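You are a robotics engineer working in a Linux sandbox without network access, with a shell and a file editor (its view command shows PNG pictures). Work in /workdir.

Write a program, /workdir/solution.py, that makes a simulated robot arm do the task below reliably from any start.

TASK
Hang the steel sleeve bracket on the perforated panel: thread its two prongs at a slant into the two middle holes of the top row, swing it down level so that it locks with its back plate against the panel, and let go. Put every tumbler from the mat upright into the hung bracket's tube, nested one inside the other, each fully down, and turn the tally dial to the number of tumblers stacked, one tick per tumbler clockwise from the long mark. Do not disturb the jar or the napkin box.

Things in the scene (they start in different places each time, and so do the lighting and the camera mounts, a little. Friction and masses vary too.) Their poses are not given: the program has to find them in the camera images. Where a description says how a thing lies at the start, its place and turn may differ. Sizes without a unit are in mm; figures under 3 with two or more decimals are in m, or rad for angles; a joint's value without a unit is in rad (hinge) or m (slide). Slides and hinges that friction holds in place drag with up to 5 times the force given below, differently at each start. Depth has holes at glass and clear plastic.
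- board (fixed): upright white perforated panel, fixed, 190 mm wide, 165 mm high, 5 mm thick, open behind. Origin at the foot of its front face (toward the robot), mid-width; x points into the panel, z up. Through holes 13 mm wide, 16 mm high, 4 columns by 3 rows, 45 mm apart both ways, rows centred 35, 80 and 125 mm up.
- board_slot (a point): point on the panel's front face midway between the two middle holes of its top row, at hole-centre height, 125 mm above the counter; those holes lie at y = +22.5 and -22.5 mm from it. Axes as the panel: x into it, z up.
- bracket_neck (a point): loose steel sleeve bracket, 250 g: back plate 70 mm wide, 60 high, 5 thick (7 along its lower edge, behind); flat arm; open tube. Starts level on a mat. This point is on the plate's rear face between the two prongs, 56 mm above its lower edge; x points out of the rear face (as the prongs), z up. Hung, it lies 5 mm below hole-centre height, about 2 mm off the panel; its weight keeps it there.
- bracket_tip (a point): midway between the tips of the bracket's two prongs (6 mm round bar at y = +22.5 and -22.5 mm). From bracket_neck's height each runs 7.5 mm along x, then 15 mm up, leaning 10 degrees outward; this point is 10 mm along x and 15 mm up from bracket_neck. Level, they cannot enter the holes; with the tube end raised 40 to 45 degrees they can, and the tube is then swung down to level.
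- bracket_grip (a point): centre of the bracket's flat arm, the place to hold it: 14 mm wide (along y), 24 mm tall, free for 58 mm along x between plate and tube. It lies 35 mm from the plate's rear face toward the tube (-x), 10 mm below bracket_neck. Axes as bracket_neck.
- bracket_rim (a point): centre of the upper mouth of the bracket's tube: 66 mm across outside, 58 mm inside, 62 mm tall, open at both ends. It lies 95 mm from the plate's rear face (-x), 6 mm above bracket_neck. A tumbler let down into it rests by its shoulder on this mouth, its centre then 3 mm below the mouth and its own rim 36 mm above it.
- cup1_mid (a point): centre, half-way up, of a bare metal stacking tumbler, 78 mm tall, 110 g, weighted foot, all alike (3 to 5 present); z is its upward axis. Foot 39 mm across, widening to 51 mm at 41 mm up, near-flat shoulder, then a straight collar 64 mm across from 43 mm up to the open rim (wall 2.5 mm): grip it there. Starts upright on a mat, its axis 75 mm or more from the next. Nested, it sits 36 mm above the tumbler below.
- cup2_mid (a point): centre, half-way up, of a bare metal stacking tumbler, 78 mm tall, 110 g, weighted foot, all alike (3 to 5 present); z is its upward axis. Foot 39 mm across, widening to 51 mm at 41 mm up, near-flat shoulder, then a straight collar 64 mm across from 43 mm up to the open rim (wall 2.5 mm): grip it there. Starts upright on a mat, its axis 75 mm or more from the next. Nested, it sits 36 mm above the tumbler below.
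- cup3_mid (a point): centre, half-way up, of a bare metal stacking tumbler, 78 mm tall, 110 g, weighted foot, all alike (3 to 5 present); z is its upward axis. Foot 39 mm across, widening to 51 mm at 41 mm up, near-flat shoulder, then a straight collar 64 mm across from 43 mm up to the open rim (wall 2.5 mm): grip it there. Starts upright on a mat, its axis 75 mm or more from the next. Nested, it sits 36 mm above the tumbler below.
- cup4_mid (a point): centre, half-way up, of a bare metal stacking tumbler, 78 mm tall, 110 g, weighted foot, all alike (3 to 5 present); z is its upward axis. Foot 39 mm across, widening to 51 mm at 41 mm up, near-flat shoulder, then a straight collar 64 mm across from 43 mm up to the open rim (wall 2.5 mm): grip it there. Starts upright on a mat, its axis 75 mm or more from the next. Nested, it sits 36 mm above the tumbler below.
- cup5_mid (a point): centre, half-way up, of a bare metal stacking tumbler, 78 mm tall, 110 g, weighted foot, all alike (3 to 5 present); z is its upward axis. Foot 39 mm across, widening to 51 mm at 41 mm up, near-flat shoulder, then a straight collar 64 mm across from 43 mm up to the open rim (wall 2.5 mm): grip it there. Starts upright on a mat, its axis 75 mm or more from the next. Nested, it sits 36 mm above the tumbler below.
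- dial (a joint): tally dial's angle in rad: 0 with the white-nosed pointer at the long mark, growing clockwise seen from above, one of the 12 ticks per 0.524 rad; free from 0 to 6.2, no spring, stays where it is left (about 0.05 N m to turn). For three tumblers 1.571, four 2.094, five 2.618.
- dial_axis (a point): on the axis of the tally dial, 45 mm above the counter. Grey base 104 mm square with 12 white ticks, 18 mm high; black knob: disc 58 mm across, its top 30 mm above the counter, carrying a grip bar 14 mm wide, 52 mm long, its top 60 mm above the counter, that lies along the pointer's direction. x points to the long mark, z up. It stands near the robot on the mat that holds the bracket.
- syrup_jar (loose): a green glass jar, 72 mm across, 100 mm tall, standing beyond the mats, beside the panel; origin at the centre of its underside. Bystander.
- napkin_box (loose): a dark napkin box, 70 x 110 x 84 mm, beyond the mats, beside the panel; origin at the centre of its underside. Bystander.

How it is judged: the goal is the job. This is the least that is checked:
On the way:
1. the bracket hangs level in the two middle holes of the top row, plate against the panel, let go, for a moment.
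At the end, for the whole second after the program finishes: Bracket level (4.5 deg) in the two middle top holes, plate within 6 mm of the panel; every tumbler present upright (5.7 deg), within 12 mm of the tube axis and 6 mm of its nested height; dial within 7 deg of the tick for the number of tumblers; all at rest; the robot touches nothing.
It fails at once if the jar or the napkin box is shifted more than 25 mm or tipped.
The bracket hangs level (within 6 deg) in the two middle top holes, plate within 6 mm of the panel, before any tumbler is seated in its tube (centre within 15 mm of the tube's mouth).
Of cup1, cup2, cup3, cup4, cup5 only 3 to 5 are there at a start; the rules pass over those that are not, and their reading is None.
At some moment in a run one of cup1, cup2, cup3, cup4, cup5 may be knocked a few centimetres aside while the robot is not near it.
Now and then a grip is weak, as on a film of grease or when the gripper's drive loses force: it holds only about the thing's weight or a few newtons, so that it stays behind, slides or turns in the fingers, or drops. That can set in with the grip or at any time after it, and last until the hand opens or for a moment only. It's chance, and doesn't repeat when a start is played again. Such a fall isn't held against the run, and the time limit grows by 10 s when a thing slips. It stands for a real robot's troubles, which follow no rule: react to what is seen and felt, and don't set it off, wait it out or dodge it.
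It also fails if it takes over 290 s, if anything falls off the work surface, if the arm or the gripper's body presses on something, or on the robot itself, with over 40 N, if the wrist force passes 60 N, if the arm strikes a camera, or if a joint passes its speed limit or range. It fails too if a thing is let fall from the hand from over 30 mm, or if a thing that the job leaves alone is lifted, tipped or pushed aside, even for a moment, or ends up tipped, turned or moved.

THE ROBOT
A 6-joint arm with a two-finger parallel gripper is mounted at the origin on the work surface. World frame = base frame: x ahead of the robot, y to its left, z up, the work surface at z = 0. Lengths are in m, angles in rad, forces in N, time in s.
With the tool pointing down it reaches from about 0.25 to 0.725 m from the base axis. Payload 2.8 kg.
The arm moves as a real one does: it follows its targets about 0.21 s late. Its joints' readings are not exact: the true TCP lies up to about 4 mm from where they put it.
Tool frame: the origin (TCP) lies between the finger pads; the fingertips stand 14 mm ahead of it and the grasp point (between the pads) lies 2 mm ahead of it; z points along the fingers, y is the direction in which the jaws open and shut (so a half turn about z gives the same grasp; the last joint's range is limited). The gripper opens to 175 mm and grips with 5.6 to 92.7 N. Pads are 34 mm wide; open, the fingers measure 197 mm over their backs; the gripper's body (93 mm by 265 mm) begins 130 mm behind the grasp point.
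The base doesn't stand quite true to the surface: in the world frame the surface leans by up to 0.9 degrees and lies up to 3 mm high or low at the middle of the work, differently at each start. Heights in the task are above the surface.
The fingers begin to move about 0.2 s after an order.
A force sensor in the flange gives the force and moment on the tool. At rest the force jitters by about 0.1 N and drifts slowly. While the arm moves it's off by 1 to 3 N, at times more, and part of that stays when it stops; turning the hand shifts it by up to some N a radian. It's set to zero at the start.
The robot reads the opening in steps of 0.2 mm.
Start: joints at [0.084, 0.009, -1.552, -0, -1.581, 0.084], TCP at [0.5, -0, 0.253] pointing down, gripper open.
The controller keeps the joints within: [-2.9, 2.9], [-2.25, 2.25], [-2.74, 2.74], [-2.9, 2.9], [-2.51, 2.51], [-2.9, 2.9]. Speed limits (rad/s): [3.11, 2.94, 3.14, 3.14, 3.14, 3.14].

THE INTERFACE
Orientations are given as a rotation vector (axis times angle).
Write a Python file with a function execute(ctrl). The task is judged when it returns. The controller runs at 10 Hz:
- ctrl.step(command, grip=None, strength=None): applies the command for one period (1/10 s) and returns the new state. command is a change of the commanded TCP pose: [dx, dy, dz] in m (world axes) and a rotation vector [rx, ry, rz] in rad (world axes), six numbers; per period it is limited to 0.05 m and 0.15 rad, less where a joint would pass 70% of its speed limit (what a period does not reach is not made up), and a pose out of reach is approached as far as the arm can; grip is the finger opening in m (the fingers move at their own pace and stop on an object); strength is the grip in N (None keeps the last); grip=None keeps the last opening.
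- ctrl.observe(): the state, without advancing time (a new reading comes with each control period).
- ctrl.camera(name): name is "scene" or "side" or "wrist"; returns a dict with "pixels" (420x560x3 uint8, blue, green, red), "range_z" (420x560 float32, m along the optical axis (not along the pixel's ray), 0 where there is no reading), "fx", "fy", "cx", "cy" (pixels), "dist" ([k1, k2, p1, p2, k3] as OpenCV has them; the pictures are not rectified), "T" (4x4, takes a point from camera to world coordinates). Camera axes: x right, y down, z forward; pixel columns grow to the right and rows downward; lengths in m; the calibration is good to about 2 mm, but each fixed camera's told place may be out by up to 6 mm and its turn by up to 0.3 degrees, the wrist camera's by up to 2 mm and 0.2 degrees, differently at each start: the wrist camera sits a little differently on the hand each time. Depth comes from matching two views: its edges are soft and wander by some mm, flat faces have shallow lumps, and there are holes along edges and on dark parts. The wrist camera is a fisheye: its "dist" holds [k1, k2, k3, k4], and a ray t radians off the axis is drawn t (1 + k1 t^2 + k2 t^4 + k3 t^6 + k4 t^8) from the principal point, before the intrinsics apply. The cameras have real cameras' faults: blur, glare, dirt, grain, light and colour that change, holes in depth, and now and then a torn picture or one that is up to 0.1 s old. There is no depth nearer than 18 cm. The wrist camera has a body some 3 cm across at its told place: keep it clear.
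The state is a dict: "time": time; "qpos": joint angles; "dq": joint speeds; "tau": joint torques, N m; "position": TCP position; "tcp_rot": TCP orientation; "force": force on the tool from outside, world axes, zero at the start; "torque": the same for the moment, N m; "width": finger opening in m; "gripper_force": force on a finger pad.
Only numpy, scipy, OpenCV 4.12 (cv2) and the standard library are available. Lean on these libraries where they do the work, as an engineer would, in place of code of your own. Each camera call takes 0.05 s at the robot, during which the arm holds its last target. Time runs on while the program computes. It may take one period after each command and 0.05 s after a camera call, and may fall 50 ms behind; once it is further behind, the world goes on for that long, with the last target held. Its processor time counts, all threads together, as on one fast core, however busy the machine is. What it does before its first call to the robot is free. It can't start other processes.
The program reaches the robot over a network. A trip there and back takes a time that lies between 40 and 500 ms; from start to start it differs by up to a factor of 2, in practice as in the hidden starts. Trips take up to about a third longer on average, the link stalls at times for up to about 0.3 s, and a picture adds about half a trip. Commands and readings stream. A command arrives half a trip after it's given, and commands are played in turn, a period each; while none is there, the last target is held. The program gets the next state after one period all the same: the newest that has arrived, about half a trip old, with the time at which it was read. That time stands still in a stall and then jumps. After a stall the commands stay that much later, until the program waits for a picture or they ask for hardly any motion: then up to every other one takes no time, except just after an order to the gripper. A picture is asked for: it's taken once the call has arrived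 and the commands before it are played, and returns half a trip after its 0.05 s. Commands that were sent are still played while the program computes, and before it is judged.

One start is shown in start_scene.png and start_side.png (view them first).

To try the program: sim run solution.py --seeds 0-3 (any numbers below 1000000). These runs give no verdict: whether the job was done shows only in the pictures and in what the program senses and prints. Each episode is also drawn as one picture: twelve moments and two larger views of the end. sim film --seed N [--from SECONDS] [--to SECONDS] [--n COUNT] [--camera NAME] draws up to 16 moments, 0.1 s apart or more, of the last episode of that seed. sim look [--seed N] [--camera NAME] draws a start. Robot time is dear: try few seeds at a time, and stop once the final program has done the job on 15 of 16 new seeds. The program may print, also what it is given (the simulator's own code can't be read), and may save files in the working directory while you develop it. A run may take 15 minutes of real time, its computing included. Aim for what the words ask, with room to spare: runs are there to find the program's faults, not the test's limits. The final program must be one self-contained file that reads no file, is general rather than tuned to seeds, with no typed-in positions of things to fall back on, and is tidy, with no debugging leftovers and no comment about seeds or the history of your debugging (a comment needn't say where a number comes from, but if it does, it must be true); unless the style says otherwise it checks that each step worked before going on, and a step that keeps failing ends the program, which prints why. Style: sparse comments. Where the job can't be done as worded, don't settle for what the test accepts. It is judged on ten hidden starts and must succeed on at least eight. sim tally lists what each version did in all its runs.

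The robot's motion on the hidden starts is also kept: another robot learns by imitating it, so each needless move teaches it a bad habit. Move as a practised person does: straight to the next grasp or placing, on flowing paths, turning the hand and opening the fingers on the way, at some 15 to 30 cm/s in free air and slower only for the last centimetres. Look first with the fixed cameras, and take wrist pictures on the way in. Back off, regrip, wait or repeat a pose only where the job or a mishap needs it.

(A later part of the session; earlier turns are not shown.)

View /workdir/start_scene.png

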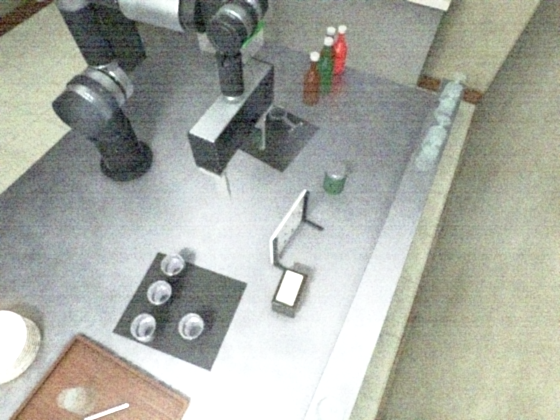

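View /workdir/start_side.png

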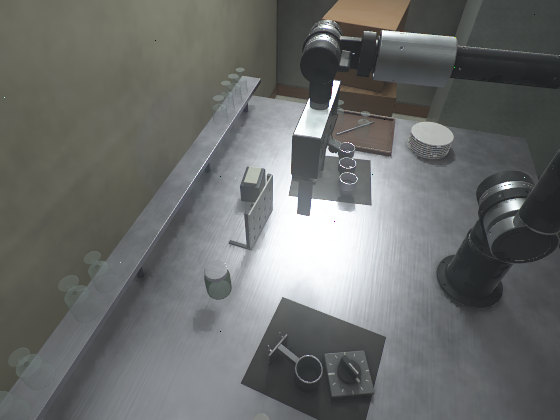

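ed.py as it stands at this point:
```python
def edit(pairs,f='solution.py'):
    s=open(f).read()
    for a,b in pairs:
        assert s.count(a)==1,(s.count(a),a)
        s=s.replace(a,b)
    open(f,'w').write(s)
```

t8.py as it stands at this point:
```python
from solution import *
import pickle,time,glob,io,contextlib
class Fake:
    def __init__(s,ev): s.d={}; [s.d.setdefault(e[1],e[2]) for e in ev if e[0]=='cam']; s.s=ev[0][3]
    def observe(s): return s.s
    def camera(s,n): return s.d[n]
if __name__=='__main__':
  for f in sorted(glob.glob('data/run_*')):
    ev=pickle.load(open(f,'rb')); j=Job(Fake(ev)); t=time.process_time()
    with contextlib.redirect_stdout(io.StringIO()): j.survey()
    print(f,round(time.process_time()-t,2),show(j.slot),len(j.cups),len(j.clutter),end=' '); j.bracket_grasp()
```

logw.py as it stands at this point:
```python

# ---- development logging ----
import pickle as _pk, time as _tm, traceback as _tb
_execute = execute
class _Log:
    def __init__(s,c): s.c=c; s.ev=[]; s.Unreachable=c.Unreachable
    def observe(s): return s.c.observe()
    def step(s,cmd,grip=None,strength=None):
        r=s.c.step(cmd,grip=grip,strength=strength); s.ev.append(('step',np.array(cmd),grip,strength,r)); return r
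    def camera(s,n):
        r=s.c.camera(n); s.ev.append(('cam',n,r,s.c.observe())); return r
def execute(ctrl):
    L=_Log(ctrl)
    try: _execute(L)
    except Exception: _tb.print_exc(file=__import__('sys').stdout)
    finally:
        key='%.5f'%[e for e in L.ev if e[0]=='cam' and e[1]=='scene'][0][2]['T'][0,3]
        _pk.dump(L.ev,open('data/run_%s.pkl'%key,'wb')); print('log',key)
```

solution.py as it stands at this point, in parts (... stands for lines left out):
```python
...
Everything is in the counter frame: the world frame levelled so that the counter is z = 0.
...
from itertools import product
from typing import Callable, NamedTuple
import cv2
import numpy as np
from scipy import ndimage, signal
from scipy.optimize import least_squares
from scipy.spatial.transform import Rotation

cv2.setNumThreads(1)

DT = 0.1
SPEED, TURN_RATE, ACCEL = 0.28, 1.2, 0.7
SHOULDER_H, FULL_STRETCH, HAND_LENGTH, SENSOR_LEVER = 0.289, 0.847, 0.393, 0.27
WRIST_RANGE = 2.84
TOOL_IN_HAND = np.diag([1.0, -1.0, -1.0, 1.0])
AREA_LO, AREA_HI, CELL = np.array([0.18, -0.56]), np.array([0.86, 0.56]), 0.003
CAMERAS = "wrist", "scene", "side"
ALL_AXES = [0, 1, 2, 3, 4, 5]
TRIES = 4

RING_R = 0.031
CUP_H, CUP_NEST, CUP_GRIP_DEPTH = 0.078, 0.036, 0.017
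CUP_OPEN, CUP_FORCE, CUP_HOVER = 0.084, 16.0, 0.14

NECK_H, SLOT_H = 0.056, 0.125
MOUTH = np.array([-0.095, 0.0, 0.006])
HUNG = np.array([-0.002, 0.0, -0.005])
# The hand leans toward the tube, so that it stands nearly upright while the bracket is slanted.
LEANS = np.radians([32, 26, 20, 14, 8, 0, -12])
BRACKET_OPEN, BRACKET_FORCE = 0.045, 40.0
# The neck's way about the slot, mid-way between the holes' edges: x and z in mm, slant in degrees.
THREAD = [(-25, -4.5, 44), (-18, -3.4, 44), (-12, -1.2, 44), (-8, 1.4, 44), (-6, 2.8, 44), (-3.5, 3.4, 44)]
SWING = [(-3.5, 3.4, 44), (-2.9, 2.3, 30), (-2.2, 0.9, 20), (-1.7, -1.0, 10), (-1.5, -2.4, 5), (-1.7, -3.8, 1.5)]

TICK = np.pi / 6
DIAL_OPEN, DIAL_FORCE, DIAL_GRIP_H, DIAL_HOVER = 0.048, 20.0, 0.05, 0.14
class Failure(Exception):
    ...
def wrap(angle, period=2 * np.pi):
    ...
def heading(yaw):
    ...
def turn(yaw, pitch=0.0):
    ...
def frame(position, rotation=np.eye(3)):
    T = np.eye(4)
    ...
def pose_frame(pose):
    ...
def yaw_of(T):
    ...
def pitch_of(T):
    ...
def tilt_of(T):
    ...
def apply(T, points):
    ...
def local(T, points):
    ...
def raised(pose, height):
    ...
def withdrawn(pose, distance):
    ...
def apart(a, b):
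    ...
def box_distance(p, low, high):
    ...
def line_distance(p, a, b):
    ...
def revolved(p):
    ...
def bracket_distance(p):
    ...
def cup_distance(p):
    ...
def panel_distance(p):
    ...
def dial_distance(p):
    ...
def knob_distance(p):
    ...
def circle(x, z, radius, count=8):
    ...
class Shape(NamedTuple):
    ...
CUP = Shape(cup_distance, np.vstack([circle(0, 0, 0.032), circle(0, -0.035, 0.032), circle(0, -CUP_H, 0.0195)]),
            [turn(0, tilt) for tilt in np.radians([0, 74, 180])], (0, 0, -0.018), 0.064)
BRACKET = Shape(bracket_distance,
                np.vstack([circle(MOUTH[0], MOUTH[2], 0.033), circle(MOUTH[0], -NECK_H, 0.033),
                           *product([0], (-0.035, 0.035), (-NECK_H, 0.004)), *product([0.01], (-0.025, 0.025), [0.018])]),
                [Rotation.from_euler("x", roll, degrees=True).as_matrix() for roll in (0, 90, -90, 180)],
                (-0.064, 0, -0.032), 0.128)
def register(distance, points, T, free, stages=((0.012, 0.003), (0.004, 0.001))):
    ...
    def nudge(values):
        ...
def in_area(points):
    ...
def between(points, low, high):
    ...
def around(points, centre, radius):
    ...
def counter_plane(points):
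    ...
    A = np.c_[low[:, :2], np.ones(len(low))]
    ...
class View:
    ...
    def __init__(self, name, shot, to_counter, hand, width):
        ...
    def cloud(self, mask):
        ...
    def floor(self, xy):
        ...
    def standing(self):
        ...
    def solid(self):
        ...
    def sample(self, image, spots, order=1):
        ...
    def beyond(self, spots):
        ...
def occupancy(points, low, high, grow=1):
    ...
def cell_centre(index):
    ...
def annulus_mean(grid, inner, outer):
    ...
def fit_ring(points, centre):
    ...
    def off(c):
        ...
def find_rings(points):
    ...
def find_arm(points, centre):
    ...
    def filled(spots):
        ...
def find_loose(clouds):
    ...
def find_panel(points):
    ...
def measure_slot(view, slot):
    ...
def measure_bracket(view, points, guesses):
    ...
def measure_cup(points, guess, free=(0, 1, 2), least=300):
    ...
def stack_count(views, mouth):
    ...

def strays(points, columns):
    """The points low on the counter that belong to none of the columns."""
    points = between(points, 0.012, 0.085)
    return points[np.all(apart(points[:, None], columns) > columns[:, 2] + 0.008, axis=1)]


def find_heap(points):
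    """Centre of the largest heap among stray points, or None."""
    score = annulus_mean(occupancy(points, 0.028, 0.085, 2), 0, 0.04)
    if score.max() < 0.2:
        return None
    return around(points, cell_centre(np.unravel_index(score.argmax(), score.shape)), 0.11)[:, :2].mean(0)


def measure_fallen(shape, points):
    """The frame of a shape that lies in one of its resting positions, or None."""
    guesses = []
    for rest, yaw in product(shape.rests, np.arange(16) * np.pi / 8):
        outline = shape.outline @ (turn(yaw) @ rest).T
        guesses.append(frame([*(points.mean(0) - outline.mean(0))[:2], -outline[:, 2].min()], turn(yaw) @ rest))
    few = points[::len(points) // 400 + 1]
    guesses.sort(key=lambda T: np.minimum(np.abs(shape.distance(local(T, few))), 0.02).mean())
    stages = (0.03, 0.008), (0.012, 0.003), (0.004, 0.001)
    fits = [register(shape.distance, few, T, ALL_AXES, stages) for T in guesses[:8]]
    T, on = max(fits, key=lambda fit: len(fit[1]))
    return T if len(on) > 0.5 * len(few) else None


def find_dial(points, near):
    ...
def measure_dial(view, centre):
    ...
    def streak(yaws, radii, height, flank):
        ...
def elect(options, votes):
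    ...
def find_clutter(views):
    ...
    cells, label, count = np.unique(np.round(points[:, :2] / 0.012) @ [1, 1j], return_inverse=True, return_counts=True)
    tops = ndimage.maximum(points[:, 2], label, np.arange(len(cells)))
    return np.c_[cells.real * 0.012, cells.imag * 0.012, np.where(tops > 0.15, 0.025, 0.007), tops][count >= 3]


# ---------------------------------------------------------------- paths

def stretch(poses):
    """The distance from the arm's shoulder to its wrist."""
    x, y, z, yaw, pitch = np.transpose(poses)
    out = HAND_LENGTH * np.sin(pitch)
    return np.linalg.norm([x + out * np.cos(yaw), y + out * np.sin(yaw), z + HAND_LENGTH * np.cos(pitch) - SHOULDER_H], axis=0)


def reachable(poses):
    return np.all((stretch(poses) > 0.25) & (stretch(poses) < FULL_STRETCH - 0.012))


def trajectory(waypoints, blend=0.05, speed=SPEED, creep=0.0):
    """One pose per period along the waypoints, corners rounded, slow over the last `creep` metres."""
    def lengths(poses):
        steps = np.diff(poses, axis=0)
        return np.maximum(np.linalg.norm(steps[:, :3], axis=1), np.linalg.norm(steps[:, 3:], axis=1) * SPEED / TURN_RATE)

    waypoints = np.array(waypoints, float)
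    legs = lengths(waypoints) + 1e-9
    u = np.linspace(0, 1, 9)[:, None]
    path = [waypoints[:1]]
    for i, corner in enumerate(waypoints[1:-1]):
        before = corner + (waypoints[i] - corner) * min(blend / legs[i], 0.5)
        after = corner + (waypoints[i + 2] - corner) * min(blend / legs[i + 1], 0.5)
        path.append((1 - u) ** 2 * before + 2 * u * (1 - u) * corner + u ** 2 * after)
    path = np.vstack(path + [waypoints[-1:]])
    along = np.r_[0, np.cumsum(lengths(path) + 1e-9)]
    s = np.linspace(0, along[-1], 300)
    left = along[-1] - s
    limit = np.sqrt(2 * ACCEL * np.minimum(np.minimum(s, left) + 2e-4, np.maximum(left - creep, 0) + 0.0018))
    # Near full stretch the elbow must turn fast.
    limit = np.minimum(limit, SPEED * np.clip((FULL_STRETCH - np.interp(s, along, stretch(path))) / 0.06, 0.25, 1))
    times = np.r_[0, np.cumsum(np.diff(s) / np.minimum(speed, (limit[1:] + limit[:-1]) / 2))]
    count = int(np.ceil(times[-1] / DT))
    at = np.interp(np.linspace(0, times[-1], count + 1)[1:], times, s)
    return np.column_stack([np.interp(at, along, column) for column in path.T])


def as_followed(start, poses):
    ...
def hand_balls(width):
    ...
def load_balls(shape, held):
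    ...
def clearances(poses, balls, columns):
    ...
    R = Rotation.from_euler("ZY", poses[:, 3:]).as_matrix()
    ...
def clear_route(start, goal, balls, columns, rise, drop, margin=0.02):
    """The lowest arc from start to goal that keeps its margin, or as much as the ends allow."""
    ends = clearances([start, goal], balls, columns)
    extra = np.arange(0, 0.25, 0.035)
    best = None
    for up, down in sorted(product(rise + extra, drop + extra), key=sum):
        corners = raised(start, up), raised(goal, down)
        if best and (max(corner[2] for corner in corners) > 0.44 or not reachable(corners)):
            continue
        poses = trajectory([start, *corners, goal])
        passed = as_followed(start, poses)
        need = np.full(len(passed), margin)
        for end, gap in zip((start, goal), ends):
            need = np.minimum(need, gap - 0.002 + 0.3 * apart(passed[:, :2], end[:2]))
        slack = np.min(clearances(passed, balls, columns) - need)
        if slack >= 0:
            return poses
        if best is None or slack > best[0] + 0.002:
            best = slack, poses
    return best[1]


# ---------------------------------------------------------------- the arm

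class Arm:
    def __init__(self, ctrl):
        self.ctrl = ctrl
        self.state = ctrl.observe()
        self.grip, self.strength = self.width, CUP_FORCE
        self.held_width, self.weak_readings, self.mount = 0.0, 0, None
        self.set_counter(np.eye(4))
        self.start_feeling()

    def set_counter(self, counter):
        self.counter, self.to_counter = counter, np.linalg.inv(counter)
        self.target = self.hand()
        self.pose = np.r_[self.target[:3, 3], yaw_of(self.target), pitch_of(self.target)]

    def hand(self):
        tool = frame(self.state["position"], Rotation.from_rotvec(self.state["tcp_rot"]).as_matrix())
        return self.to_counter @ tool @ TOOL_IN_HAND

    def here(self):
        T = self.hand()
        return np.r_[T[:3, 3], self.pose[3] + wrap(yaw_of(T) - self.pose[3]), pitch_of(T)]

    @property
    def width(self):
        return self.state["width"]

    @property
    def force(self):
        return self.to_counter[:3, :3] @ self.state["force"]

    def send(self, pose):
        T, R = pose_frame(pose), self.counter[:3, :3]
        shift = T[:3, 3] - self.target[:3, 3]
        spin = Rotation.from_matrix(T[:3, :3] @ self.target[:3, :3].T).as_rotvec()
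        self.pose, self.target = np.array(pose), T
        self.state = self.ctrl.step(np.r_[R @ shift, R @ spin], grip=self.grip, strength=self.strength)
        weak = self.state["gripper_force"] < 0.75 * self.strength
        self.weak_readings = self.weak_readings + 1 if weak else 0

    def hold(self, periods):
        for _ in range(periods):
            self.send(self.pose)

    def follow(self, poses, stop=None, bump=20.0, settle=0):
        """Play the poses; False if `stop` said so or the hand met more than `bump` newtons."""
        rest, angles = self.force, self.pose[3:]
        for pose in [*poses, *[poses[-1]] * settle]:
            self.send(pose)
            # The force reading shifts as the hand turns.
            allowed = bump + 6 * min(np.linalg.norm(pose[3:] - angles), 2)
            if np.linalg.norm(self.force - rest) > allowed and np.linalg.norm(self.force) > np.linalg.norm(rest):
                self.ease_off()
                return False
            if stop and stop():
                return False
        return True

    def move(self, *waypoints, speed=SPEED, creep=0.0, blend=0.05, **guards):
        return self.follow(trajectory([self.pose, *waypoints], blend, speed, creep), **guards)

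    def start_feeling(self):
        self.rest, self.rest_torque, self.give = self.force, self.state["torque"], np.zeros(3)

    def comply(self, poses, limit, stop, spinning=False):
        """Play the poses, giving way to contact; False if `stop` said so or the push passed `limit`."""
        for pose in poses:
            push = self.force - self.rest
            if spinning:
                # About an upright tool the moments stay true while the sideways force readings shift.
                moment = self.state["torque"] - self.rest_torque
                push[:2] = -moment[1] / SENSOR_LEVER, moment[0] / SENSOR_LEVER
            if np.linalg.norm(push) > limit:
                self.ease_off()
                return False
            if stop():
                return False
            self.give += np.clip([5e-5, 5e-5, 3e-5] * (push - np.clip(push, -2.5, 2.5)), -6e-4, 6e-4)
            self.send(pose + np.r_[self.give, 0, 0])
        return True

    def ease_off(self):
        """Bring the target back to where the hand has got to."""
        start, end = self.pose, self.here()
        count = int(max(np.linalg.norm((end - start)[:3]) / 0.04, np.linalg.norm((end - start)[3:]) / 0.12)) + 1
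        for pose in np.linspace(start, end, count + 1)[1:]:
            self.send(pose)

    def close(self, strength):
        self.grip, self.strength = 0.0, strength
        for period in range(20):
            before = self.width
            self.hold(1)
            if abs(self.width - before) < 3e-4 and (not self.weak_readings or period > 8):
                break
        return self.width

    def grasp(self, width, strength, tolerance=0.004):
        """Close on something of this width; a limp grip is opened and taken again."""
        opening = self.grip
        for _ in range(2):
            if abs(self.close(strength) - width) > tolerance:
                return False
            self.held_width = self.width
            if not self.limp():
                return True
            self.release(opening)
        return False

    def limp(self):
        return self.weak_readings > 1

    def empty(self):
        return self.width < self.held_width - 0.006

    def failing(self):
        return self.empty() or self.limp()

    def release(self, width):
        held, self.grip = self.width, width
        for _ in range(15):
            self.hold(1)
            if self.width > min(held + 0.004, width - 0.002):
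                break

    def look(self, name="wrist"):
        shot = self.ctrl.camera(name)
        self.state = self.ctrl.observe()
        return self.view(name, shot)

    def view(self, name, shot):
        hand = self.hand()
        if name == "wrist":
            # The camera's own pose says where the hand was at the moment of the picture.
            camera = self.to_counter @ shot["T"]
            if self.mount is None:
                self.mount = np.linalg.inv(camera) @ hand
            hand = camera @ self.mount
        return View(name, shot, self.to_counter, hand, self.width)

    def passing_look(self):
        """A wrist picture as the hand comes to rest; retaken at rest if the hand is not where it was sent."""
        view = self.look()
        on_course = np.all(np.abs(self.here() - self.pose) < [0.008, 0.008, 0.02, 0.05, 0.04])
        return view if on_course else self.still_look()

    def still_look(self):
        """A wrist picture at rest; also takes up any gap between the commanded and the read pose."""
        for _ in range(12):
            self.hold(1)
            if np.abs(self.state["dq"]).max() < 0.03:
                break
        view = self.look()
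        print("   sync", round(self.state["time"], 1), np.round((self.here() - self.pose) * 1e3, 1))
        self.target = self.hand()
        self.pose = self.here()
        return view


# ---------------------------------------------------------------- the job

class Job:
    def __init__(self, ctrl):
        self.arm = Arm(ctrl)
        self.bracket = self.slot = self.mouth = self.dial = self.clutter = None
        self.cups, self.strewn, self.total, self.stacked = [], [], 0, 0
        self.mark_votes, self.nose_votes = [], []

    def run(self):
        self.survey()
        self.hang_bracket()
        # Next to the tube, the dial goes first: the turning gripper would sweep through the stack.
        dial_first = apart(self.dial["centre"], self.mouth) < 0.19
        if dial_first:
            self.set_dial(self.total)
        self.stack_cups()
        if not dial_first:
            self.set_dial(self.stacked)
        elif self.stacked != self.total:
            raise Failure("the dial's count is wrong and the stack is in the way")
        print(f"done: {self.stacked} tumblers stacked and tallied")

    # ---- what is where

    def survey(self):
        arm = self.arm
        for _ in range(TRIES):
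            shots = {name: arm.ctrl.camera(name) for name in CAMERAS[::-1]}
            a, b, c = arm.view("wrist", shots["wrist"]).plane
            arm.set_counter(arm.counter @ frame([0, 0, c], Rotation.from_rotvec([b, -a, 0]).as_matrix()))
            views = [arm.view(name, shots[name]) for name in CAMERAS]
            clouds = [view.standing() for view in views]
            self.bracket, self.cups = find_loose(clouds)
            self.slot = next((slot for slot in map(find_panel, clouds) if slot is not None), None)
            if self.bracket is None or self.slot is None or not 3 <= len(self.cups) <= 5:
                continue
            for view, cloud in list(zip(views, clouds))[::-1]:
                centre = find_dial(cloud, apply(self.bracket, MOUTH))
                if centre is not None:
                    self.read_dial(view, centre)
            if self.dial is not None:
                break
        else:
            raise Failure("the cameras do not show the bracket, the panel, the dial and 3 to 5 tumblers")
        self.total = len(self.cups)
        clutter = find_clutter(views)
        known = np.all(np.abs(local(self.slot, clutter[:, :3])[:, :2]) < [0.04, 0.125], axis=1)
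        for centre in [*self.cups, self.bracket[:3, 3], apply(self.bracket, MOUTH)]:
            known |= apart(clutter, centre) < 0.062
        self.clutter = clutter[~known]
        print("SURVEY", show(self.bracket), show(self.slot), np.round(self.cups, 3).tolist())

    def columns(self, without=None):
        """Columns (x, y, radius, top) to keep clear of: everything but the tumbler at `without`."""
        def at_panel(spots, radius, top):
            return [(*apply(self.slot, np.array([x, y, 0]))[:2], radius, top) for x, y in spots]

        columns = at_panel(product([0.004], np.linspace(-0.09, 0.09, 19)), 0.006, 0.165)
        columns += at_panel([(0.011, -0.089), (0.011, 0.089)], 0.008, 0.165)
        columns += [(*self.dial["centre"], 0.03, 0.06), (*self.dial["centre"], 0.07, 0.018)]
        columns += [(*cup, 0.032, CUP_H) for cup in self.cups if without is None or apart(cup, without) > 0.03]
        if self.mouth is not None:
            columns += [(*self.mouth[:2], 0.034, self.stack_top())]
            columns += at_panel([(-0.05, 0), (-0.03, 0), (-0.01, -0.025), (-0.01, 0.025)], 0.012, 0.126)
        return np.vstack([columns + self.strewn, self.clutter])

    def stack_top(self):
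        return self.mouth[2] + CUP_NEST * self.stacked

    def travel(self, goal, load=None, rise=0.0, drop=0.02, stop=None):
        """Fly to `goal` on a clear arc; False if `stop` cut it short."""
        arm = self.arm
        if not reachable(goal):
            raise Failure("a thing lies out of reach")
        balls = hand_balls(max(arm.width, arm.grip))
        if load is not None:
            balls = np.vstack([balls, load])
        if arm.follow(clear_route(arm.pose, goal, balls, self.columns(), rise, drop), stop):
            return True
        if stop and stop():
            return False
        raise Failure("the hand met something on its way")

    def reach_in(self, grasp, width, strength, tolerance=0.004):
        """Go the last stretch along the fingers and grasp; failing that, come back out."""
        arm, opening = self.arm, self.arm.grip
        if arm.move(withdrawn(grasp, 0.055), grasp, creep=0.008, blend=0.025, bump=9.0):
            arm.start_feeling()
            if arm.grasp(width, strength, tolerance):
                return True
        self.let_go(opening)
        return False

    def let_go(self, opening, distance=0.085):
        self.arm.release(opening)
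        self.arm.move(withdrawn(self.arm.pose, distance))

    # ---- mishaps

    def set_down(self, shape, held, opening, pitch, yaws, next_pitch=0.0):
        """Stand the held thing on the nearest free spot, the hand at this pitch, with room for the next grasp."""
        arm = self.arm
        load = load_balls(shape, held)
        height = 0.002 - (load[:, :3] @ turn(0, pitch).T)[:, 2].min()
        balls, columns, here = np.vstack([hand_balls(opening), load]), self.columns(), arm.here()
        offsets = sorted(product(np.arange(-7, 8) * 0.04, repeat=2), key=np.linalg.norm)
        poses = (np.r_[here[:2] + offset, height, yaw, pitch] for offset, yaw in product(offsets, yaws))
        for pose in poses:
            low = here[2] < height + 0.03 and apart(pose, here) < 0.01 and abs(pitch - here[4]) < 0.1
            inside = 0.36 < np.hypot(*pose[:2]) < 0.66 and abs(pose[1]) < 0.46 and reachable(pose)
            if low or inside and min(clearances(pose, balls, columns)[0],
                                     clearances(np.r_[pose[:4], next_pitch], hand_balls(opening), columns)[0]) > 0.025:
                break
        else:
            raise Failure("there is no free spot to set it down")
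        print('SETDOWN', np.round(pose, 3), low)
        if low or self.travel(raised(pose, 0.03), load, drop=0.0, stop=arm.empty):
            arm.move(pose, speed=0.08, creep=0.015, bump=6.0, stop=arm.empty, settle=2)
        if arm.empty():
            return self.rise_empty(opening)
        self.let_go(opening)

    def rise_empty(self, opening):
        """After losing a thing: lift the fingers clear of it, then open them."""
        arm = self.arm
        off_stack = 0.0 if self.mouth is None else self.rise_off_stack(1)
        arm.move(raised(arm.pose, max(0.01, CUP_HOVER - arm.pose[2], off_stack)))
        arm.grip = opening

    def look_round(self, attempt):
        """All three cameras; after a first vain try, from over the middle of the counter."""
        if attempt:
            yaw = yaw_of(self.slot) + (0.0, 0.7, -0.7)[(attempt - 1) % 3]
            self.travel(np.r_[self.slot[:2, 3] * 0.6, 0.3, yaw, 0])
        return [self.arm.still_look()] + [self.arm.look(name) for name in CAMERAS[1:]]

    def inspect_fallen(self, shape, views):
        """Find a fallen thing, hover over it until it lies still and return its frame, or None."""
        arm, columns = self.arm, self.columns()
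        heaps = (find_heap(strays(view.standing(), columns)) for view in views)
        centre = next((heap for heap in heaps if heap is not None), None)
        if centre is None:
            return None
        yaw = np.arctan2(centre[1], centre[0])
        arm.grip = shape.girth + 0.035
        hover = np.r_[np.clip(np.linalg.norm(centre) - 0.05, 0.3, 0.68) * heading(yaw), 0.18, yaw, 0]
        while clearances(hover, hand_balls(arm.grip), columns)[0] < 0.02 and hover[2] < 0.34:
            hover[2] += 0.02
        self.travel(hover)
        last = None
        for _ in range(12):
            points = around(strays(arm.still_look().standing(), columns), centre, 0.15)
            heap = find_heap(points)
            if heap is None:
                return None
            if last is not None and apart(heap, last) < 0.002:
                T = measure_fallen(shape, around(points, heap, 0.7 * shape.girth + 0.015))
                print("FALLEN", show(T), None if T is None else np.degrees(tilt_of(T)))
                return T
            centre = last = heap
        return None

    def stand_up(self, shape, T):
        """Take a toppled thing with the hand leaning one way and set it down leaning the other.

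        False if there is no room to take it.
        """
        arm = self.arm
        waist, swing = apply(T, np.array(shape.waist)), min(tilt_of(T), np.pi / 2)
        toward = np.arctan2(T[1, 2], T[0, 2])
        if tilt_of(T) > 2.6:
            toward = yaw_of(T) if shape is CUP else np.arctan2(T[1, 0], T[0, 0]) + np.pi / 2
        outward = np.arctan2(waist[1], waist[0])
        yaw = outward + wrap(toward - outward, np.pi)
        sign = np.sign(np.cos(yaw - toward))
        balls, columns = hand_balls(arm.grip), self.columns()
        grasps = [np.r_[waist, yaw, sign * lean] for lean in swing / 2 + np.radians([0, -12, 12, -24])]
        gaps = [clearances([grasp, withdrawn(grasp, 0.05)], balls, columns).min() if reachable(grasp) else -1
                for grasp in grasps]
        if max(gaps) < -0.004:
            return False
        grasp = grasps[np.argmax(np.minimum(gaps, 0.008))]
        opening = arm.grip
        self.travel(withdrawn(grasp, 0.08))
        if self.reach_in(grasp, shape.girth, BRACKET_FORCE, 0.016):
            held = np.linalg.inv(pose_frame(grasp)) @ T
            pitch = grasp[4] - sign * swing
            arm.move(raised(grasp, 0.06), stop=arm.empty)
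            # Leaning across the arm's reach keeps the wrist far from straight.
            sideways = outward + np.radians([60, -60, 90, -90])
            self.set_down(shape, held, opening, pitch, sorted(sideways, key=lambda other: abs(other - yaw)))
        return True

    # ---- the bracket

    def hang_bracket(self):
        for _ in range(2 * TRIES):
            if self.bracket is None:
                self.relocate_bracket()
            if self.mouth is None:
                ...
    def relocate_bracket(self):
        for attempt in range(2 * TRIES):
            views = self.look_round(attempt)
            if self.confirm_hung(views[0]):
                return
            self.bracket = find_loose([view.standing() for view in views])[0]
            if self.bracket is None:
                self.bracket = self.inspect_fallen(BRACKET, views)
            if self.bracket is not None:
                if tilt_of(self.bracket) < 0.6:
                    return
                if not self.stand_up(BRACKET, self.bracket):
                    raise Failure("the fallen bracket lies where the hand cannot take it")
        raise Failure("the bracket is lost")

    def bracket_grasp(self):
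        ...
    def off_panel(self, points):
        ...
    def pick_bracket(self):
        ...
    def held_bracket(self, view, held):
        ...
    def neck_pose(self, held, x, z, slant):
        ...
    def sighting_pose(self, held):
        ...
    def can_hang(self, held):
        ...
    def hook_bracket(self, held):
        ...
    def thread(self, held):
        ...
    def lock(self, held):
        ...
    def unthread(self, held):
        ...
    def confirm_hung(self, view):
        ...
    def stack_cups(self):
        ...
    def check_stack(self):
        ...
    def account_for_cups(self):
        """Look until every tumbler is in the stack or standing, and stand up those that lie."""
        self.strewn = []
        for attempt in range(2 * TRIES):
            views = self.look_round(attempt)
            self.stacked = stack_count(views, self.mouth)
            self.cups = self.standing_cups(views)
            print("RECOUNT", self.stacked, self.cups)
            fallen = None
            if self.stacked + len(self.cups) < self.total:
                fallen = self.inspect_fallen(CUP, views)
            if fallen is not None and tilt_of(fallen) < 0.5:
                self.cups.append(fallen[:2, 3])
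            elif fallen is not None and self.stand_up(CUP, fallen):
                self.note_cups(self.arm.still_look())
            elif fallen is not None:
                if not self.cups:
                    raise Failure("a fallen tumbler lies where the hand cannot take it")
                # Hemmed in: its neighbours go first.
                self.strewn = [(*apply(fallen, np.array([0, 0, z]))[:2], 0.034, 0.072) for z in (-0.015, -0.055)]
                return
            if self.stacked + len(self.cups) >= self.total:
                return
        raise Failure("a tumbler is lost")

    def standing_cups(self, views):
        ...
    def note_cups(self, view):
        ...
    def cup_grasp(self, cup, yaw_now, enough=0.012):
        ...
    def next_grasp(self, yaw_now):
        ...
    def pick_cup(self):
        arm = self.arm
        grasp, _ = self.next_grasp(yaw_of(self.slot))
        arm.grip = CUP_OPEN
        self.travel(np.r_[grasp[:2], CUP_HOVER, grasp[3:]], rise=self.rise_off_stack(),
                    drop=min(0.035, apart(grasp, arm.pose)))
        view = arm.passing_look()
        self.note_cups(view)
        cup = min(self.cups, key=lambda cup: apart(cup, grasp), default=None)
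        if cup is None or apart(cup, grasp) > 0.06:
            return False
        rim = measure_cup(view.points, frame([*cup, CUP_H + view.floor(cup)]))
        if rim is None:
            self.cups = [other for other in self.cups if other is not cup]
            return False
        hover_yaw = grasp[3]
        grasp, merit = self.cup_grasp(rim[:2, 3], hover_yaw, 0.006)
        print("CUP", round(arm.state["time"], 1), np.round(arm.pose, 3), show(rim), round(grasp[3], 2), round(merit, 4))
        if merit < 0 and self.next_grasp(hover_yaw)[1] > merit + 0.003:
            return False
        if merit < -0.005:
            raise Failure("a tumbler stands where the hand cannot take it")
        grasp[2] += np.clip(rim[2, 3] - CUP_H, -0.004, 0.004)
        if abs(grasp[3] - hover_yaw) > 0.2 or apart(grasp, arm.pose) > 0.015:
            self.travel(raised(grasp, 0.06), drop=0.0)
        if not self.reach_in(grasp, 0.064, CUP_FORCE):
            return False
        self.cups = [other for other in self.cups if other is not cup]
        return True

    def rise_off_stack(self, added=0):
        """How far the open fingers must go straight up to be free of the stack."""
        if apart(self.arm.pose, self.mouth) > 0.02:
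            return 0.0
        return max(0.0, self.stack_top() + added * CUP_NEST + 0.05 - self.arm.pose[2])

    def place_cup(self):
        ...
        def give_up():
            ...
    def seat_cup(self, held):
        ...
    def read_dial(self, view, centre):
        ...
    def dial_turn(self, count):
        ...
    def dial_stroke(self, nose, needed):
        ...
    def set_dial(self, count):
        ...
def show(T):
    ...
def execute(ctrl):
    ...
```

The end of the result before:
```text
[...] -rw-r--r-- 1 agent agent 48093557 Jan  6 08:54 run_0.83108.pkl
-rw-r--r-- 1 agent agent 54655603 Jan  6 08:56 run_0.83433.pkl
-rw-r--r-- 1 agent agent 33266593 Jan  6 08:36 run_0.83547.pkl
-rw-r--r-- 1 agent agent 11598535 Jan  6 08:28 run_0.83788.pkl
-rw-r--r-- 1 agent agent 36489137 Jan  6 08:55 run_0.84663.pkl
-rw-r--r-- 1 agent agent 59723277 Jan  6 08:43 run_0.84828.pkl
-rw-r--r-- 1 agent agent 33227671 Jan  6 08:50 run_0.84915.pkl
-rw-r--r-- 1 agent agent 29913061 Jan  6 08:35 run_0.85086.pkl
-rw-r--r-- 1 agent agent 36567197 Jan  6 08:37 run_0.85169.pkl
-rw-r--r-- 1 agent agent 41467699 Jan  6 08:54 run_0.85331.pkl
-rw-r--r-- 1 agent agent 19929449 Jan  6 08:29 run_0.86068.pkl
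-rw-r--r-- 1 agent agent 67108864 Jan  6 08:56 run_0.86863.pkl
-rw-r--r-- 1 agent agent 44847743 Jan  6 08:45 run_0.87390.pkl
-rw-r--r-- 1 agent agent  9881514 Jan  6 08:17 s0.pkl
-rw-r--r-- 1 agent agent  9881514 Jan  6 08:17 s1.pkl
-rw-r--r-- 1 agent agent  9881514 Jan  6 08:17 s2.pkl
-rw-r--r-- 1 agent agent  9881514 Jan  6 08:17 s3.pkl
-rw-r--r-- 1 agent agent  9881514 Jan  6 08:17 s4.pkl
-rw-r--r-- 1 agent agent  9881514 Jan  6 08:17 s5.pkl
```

```bash
cd /workdir; rm data/run_0.86863.pkl; python3 - <<'E'
from ed import edit
s=open('solution.py').read()
a=s.index("    def stand_up(self"); b=s.index("    # ---- the bracket\n")
s=s[:a]+'''    def rescue_grasps(self, shape, T):
        """Grasps (pose, width, swing) of a fallen or hemmed-in thing, the most useful first.

        Those with a swing, the change of pitch that stands it up, come before those that only move it.
        """
        waist, outline = apply(T, np.array(shape.waist)), apply(T, shape.outline)
        outward = np.arctan2(waist[1], waist[0])
        if tilt_of(T) > 0.5:
            toward = np.arctan2(T[1, 2], T[0, 2]) if tilt_of(T) < 2.6 else yaw_of(T) + np.pi / 2
            yaw = outward + wrap(toward - outward, np.pi)
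            sign, swing = np.sign(np.cos(yaw - toward)), min(tilt_of(T), np.pi / 2)
            for lean in swing / 2 + np.radians([0, -12, 12, -24]):
                yield np.r_[waist, yaw, sign * lean], shape.girth, -sign * swing
        options = []
        for yaw, pitch in product(outward + np.radians(np.arange(-90, 90, 7.5)), np.radians(np.arange(-50, 51, 12.5))):
            jaw = turn(yaw)[:, 1]
            across = (outline - waist) @ jaw
            pose = np.r_[waist + jaw * (across.min() + across.max()) / 2, yaw, pitch]
            options.append((pose, np.ptp(across), 0.0))
        yield from sorted(options, key=lambda option: option[1] + 0.01 * abs(option[0][4]))

    def rescue(self, shape, T):
        """Set a fallen or hemmed-in thing down in the open, upright if it can be; False if no grasp has room."""
        arm, columns = self.arm, self.columns(without=T[:3, 3])
        for grasp, width, swing in self.rescue_grasps(shape, T):
            way, opening = [grasp, withdrawn(grasp, 0.04), withdrawn(grasp, 0.08)], min(width + 0.018, 0.175)
            if reachable(way) and clearances(way, hand_balls(opening), columns).min() > 0.002:
                break
        else:
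            return False
        print("RESCUE", np.round(grasp, 3), round(width, 3), round(swing, 2))
        arm.grip = opening
        self.travel(way[-1])
        arm.come_to_rest()
        if self.reach_in(grasp, width, BRACKET_FORCE, 0.025):
            self.cups = [cup for cup in self.cups if apart(cup, T[:3, 3]) > 0.03]
            held = np.linalg.inv(pose_frame(grasp)) @ T
            # Leaning across the arm's reach keeps the wrist far from straight.
            outward = np.arctan2(grasp[1], grasp[0])
            yaws = sorted(outward + np.radians([60, -60, 90, -90]), key=lambda yaw: abs(yaw - grasp[3]))
            if swing:
                arm.move(raised(grasp, 0.06), stop=arm.empty)
            self.set_down(shape, held, opening, grasp[4] + swing, yaws if swing else [grasp[3]], room=0.045)
        return True

'''+s[b:]
open('solution.py','w').write(s)
edit([
("""def stretch(poses):
    \"\"\"The distance from the arm's shoulder to its wrist.\"\"\"
    x, y, z, yaw, pitch = np.transpose(poses)
    out = HAND_LENGTH * np.sin(pitch)
    return np.linalg.norm([x + out * np.cos(yaw), y + out * np.sin(yaw), z + HAND_LENGTH * np.cos(pitch) - SHOULDER_H], axis=0)


def reachable(poses):
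    return np.all((stretch(poses) > 0.25) & (stretch(poses) < FULL_STRETCH - 0.012))
""","""def wrist_of(poses):
    \"\"\"The wrist's place as seen from the shoulder, and the direction in which the fingers point.\"\"\"
    poses = np.atleast_2d(poses)
    pointing = Rotation.from_euler("ZY", poses[:, 3:]).apply([0, 0, -1])
    return poses[:, :3] - HAND_LENGTH * pointing - [0, 0, SHOULDER_H], pointing


def reachable(poses):
    \"\"\"Whether the arm is neither stretched nor folded right up, nor its wrist straight, at these poses.\"\"\"
    wrist, pointing = wrist_of(poses)
    stretch, out = np.linalg.norm(wrist, axis=1), np.linalg.norm(wrist[:, :2], axis=1)
    if stretch.min() < 0.25 or stretch.max() > UPPER_ARM + FOREARM - 0.012:
        return False
    slope = np.arctan2(wrist[:, 2], out) - np.arccos((FOREARM ** 2 + stretch ** 2 - UPPER_ARM ** 2) / (2 * FOREARM * stretch))
    forearm = np.c_[wrist[:, :2] * (np.cos(slope) / out)[:, None], np.sin(slope)]
    return out.min() > 0.15 and np.sum(forearm * pointing, axis=1).max() < np.cos(0.25)
"""),
("SHOULDER_H, FULL_STRETCH, HAND_LENGTH, SENSOR_LEVER = 0.289, 0.847, 0.393, 0.27\nWRIST_RANGE = 2.84\n","SHOULDER_H, UPPER_ARM, FOREARM, HAND_LENGTH = 0.289, 0.351, 0.495, 0.393\nWRIST_RANGE, SENSOR_LEVER = 2.84, 0.27\n"),
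("""    limit = np.minimum(limit, SPEED * np.clip((FULL_STRETCH - np.interp(s, along, stretch(path))) / 0.06, 0.25, 1))
""","""    spare = UPPER_ARM + FOREARM - np.interp(s, along, np.linalg.norm(wrist_of(path)[0], axis=1))
    limit = np.minimum(limit, SPEED * np.clip(spare / 0.06, 0.25, 1))
"""),
("""        if arm.follow(clear_route(arm.pose, goal, balls, self.columns(), rise, drop), stop):""",
"""        if arm.follow(clear_route(arm.pose, goal, balls, self.columns(), rise, drop), stop):"""),
("""            best = slack, poses
    return best[1]""","""            best = slack, poses
    if ends[1] < -0.008 or best[0] < -margin - 0.004:
        raise Failure("there is no clear way to go on")
    return best[1]"""),
("""    ends = clearances([start, goal], balls, columns)
""","""    ends = clearances([start, goal], balls, columns)
    if ends[1] < -0.008:
        raise Failure("there is no room for the hand where it must go")
"""),
("if ends[1] < -0.008 or best[0] <","if best[0] <"),
("""    def still_look(self):
        \"\"\"A wrist picture at rest; also takes up any gap between the commanded and the read pose.\"\"\"
        for _ in range(12):
            self.hold(1)
            if np.abs(self.state["dq"]).max() < 0.03:
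                break
        view = self.look()
        print("   sync", round(self.state["time"], 1), np.round((self.here() - self.pose) * 1e3, 1))
        self.target = self.hand()
        self.pose = self.here()
        return view""","""    def come_to_rest(self):
        \"\"\"Wait for the arm to stop, and take up any gap between the commanded and the read pose.\"\"\"
        for _ in range(15):
            self.hold(1)
            if np.abs(self.state["dq"]).max() < 0.03:
                break

    def still_look(self):
        self.come_to_rest()
        view = self.look()
        print("   sync", round(self.state["time"], 1), np.round((self.here() - self.pose) * 1e3, 1))
        self.target = self.hand()
        self.pose = self.here()
        return view""") if 0 else ("        arm.come_to_rest()\n","        arm.still_look()\n") if 0 else ("""    def still_look(self):
        \"\"\"A wrist picture at rest; also takes up any gap between the commanded and the read pose.\"\"\"
        for _ in range(12):
            self.hold(1)
            if np.abs(self.state["dq"]).max() < 0.03:
                break
        view = self.look()
        print("   sync", round(self.state["time"], 1), np.round((self.here() - self.pose) * 1e3, 1))
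        self.target = self.hand()
        self.pose = self.here()
        return view""","""    def settle(self):
        for _ in range(15):
            self.hold(1)
            if np.abs(self.state["dq"]).max() < 0.03:
                break

    def resync(self):
        \"\"\"At rest: take up any gap between the commanded and the read pose.\"\"\"
        print("   sync", round(self.state["time"], 1), np.round((self.here() - self.pose) * 1e3, 1))
        self.target, self.pose = self.hand(), self.here()

    def still_look(self):
        self.settle()
        view = self.look()
        self.resync()
        return view"""),
("        arm.come_to_rest()\n","        arm.settle()\n        arm.resync()\n"),
("yaws, next_pitch=0.0):","yaws, next_pitch=0.0, room=0.025):"),
("""        poses = (np.r_[here[:2] + offset, height, yaw, pitch] for offset, yaw in product(offsets, yaws))
        for pose in poses:
            low = here[2] < height + 0.03 and apart(pose, here) < 0.01 and abs(pitch - here[4]) < 0.1
            inside = 0.36 < np.hypot(*pose[:2]) < 0.66 and abs(pose[1]) < 0.46 and reachable(pose)
            if low or inside and min(clearances(pose, balls, columns)[0],
                                     clearances(np.r_[pose[:4], next_pitch], hand_balls(opening), columns)[0]) > 0.025:
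                break
        else:
            raise Failure("there is no free spot to set it down")
        print('SETDOWN', np.round(pose, 3), low)
        if low or self.travel(raised(pose, 0.03), load, drop=0.0, stop=arm.empty):
            arm.move(pose, speed=0.08, creep=0.015, bump=6.0, stop=arm.empty, settle=2)
        if arm.empty():
            return self.rise_empty(opening)
        self.let_go(opening)
""","""
        def free(pose):
            if not (0.36 < np.hypot(*pose[:2]) < 0.66 and abs(pose[1]) < 0.46 and reachable(pose)):
                return False
            return (clearances(pose, balls, columns)[0] > room
                    and clearances(np.r_[pose[:4], next_pitch], hand_balls(opening), columns)[0] > room)

        barely_lifted = arm.limp() and here[2] < height + 0.03 and abs(pitch - here[4]) < 0.1
        if barely_lifted:
            pose = np.r_[here[:2], height, here[3], pitch]
        else:
            spots = (np.r_[here[:2] + offset, height, yaw, pitch] for offset, yaw in product(offsets, yaws))
            pose = next(filter(free, spots), None)
        if pose is None:
            raise Failure("there is no free spot to set it down")
        print('SETDOWN', np.round(pose, 3), barely_lifted)
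        if barely_lifted or self.travel(raised(pose, 0.03), load, rise=0.01, drop=0.0, stop=arm.empty):
            arm.move(pose, speed=0.08, creep=0.015, bump=6.0, stop=arm.empty, settle=2)
        if arm.empty():
            self.rise_empty(opening)
        else:
            self.let_go(opening)
"""),
("if not self.stand_up(BRACKET, self.bracket):","if not self.rescue(BRACKET, self.bracket):"),
("and self.stand_up(CUP, fallen):","and self.rescue(CUP, fallen):"),
("LEANS = np.radians([32, 26, 20, 14, 8, 0, -12])","LEANS = np.radians([32, 26, 20, 14, 8, 0, -12, -24])"),
("""        grasp, _ = self.next_grasp(yaw_of(self.slot))
""","""        grasp, merit = self.next_grasp(yaw_of(self.slot))
        if merit < -0.003:
            if not self.rescue(CUP, frame([*grasp[:2], CUP_H])):
                raise Failure("a tumbler stands where the hand cannot take it")
            self.account_for_cups()
            return False
"""),
("""        if merit < 0 and self.next_grasp(hover_yaw)[1] > merit + 0.003:
            return False
        if merit < -0.005:
            raise Failure("a tumbler stands where the hand cannot take it")
""","""        if merit < -0.004 or merit < 0 and self.next_grasp(hover_yaw)[1] > merit + 0.003:
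            return False
"""),
("def find_heap(points):","def find_heap(points, size):"),
("score.shape)), 0.11)[:, :2].mean(0)","score.shape)), 0.85 * size)[:, :2].mean(0)"),
("find_heap(strays(view.standing(), columns))","find_heap(strays(view.standing(), columns), shape.girth)"),
("find_heap(points)\n","find_heap(points, shape.girth)\n"),
("len(on) > 0.5 * len(few)","len(on) > 0.4 * len(few)"),
("        self.travel(way[-1])\n","        self.travel(way[-1], rise=self.rise_off_stack())\n"),
("""        off_stack = 0.0 if self.mouth is None else self.rise_off_stack(1)
        arm.move(raised(arm.pose, max(0.01, CUP_HOVER - arm.pose[2], off_stack)))
""","""        arm.move(raised(arm.pose, max(0.01, CUP_HOVER - arm.pose[2], self.rise_off_stack(1))))
"""),
("        if apart(self.arm.pose, self.mouth) > 0.02:","        if self.mouth is None or apart(self.arm.pose, self.mouth) > 0.02:"),
])
s=open('logw.py').read().replace("        _pk.dump(","        c=[i for i,e in enumerate(L.ev) if e[0]=='cam']; L.ev=[e for i,e in enumerate(L.ev) if i not in c[12:-22]]\n        _pk.dump(")
open('logw.py','w').write(s)
E
cat > t12.py <<'E'
from t8 import *
rng=np.random.default_rng(1)
for f in ('0.84663','0.83433'):
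    ev=pickle.load(open('data/run_%s.pkl'%f,'rb')); j=Job(Fake(ev))
    with contextlib.redirect_stdout(io.StringIO()): j.survey()
    j.mouth=apply(j.slot@frame(HUNG),MOUTH); j.stacked=3; j.cups=[]; cols=j.columns(); res={}; t=time.process_time()
    for i in range(150):
        lying=i%2; c=apply(j.slot,np.array([rng.uniform(-.2,-.035),rng.uniform(-.17,.17),0]))[:2]
        T=frame([*c,.0405 if lying else .078],turn(rng.uniform(-3.14,3.14),np.radians(74*lying)))
        o=apply(T,CUP.outline)
        if (apart(o[:,None],cols)-cols[:,2])[:,cols[:,3]>.05].min()<0 or local(j.slot,o)[:,0].max()>0: continue
        r='none'
        if not lying and j.cup_grasp(c,0)[1]>-.003: r='plain'
        else:
          for g,w,sw in j.rescue_grasps(CUP,T):
            way=[g,withdrawn(g,.04),withdrawn(g,.08)]
            if reachable(way) and clearances(way,hand_balls(w+.018),cols).min()>.002: r='swing' if sw else 'move'; break
        res[lying,r]=res.get((lying,r),0)+1
    print(res,time.process_time()-t)
E
python3 t12.py;  (cat solution.py; echo "PLAN={3:18,6:19}"; cat inj.py logw.py) > dev.py; sim run dev.py --seeds 13-15 | grep -v -E 'seated|sync|LEAN|cupfit|DIAL|PLACE'
```

```text
{(0, 'plain'): 40, (1, 'move'): 31, (0, 'move'): 18, (1, 'swing'): 11} 1.113681497
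{(0, 'plain'): 46, (1, 'move'): 28, (1, 'swing'): 13, (0, 'move'): 20, (1, 'none'): 1} 0.9684834559999995
seed 13: ran (66.31 s, 0.79 s of it while the program computed)
  peaks (forces smoothed over 0.04 s; joint_speed as a share of its limit): {'wrist_N': 18.4, 'joint_speed': 0.55}
  printed:
    SURVEY [592.6, -355.5, 56.0, -8.0, 0.0, 0.0] [721.2, -24.3, 125.0, 7.9, 0.0, 0.0] [[0.506, 0.355], [0.512, 0.258], [0.399, 0.313], [0.372, 0.221]]
    HELD [27.9, -0.8, -11.3, -0.3, 32.7, -0.2] 39.97378706932068 True
    SLOT [720.0, -24.5, 124.6, 7.6, 0.0, 0.0]
    LOCK [-2.2, 0.3, -3.7, -0.2, 1.4, -0.4]
    HUNG [-1.9, -0.2, -5.3, -0.1, -0.1, -0.2]
    CUP 16.0 [0.512 0.258 0.14  0.133 0.   ] [511.5, 260.3, 79.1, 0.0, 0.0, 0.0] 0.13 0.006
    CUP 23.3 [0.372 0.221 0.14  0.22  0.   ] [377.2, 220.0, 80.2, 0.0, 0.0, 0.0] 0.22 0.006
    INJECT 3 25.8917 [0.40259622 0.19686411 0.14610652]
    SETDOWN [0.502 0.093 0.063 0.148 0.   ] False
    CUP 29.0 [0.504 0.089 0.14  0.133 0.   ] [502.6, 90.2, 79.1, 0.0, 0.0, 0.0] 0.13 0.006
    CUP 36.2 [0.506 0.355 0.14  0.133 0.   ] [505.5, 357.9, 79.0, 0.0, 0.0, 0.0] 0.13 0.006
    CUP 44.3 [0.398 0.316 0.14  0.133 0.   ] [397.9, 315.7, 79.5, 0.0, 0.0, 0.0] 0.13 0.006
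    INJECT 6 46.8833 [0.46089346 0.22106076 0.19809497]
    SETDOWN [0.483 0.125 0.063 0.133 0.   ] False
    CUP 49.6 [ 0.524  0.108  0.14  -0.042  0.   ] [522.9, 108.3, 79.2, 0.0, 0.0, 0.0] -0.04 0.006
    COUNT 4 4 4 []
    TURN [ 60.37644986 193.12355014] 141.99632
    TURN [-108.13070639    0.63070639] 152.83596801757812
    done: 4 tumblers stacked and tallied
    log 0.86863
seed 14: ran (48.18 s, 0.68 s of it while the program computed)
  peaks (forces smoothed over 0.04 s; joint_speed as a share of its limit): {'wrist_N': 13.63, 'joint_speed': 0.52}
  printed:
    SURVEY [596.3, -178.6, 56.0, 12.0, 0.0, 0.0] [685.0, 44.4, 125.0, -0.7, 0.0, 0.0] [[0.443, 0.255], [0.553, 0.18], [0.572, 0.275]]
    HELD [28.4, -0.1, -10.9, -0.1, 31.9, 0.1] 39.98875021934509 True
    SLOT [684.0, 44.5, 124.4, -0.7, 0.0, 0.0]
    LOCK [-2.4, 0.2, -4.2, -0.1, 1.8, -0.0]
    HUNG [-2.0, 0.6, -5.1, -0.2, -0.1, -0.2]
    CUP 13.7 [0.553 0.18  0.14  0.336 0.   ] [552.4, 181.4, 78.6, 0.0, 0.0, 0.0] 0.34 0.006
    CUP 19.9 [ 0.572  0.275  0.14  -0.013  0.   ] [570.9, 276.4, 77.8, 0.0, 0.0, 0.0] -0.01 0.006
    INJECT 3 22.4167 [0.57153924 0.24836081 0.14523108]
    CUP 26.0 [ 0.579  0.119  0.14  -0.973  0.   ] [577.6, 120.8, 78.9, 0.0, 0.0, 0.0] -0.97 0.006
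    CUP 32.7 [ 0.443  0.255  0.14  -0.013  0.   ] [441.9, 257.0, 78.2, 0.0, 0.0, 0.0] -0.01 0.006
    COUNT 3 3 3 []
    TURN [ 93.82315974 185.17684026] 237.02876
    INJECT 6 43.2917 [ 0.40846536 -0.16741012  0.05080228]
    TURN [-82.97282427   2.97282427] 110.13968658447266
    done: 3 tumblers stacked and tallied
    log 0.84663
seed 15: ran (100.38 s, 1.3 s of it while the program computed)
  peaks (forces smoothed over 0.04 s; joint_speed as a share of its limit): {'wrist_N': 22.84, 'joint_speed': 0.54}
  printed:
    SURVEY [676.0, -117.3, 56.0, -4.0, 0.0, 0.0] [536.6, 66.5, 125.0, -8.1, 0.0, 0.0] [[0.459, 0.373], [0.57, 0.328], [0.565, 0.419], [0.441, 0.463]]
    HELD [31.1, 2.4, -9.6, -0.2, 26.7, -0.1] 39.94563817977905 True
    SLOT [534.9, 67.2, 123.7, -7.9, 0.0, 0.0]
    LOCK [-1.5, 0.2, -3.3, 0.2, 1.7, -0.1]
    HUNG [-1.5, 0.4, -4.4, -0.0, -0.3, 0.0]
    CUP 15.0 [ 0.57   0.328  0.14  -0.662  0.   ] [571.2, 330.5, 77.7, 0.0, 0.0, 0.0] -0.66 0.006
    CUP 21.8 [ 0.459  0.373  0.14  -0.487  0.   ] [460.1, 375.9, 77.2, 0.0, 0.0, 0.0] -0.49 0.006
    INJECT 3 24.2417 [0.45525123 0.29239353 0.17929897]
    CUP 27.1 [ 0.453  0.183  0.14  -0.138  0.   ] [452.1, 183.9, 78.1, 0.0, 0.0, 0.0] -0.14 0.006
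    CUP 34.1 [ 0.565  0.42   0.14  -0.138  0.   ] [565.6, 422.1, 77.1, 0.0, 0.0, 0.0] -0.14 0.006
    CUP 41.7 [0.441 0.465 0.14  0.996 0.   ] [438.3, 466.1, 77.3, 0.0, 0.0, 0.0] 1.0 0.006
    INJECT 6 44.3083 [0.43910594 0.35181741 0.20520073]
    SETDOWN [0.441 0.276 0.063 0.104 0.   ] False
    RECOUNT 3 []
    FALLEN [508.0, 152.4, 41.6, 174.3, -64.2, -45.3] 72.16430191005412
    RESCUE [ 0.498  0.166  0.036 -0.987 -0.436] 0.062 0.0
    SETDOWN [ 0.458  0.247  0.038 -0.987 -0.436] False
    RECOUNT 3 []
    FALLEN [469.3, 232.2, 38.9, -103.6, 65.9, -47.8] 74.08135934605062
    RESCUE [ 0.459  0.246  0.034 -0.948  0.   ] 0.061 0.0
    SETDOWN [ 0.42   0.245  0.036 -0.948  0.   ] False
    RECOUNT 3 []
    FALLEN [430.4, 233.4, 39.9, 40.8, -17.3, 73.7] 74.45513786549328
    RESCUE [ 0.42   0.247  0.035 -0.946  0.231] 0.064 -1.3
    SETDOWN [ 0.419  0.248  0.062 -1.039 -1.069] False
    CUP 83.6 [ 0.42   0.246  0.14  -0.575  0.   ] [422.8, 244.4, 78.0, 0.0, 0.0, 0.0] -0.57 0.006
    COUNT 4 4 4 []
    TURN [ 44.49229146 209.00770854] 173.42091751098633
    TURN [-107.24643506    1.24643506] 128.27108764648438
    done: 4 tumblers stacked and tallied
    log 0.83433
seed 13 drawn, picture: /workdir/pics/film_28_13.png
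seed 14 drawn, picture: /workdir/pics/film_28_14.png
seed 15 drawn, picture: /workdir/pics/film_28_15.png
3 run
```

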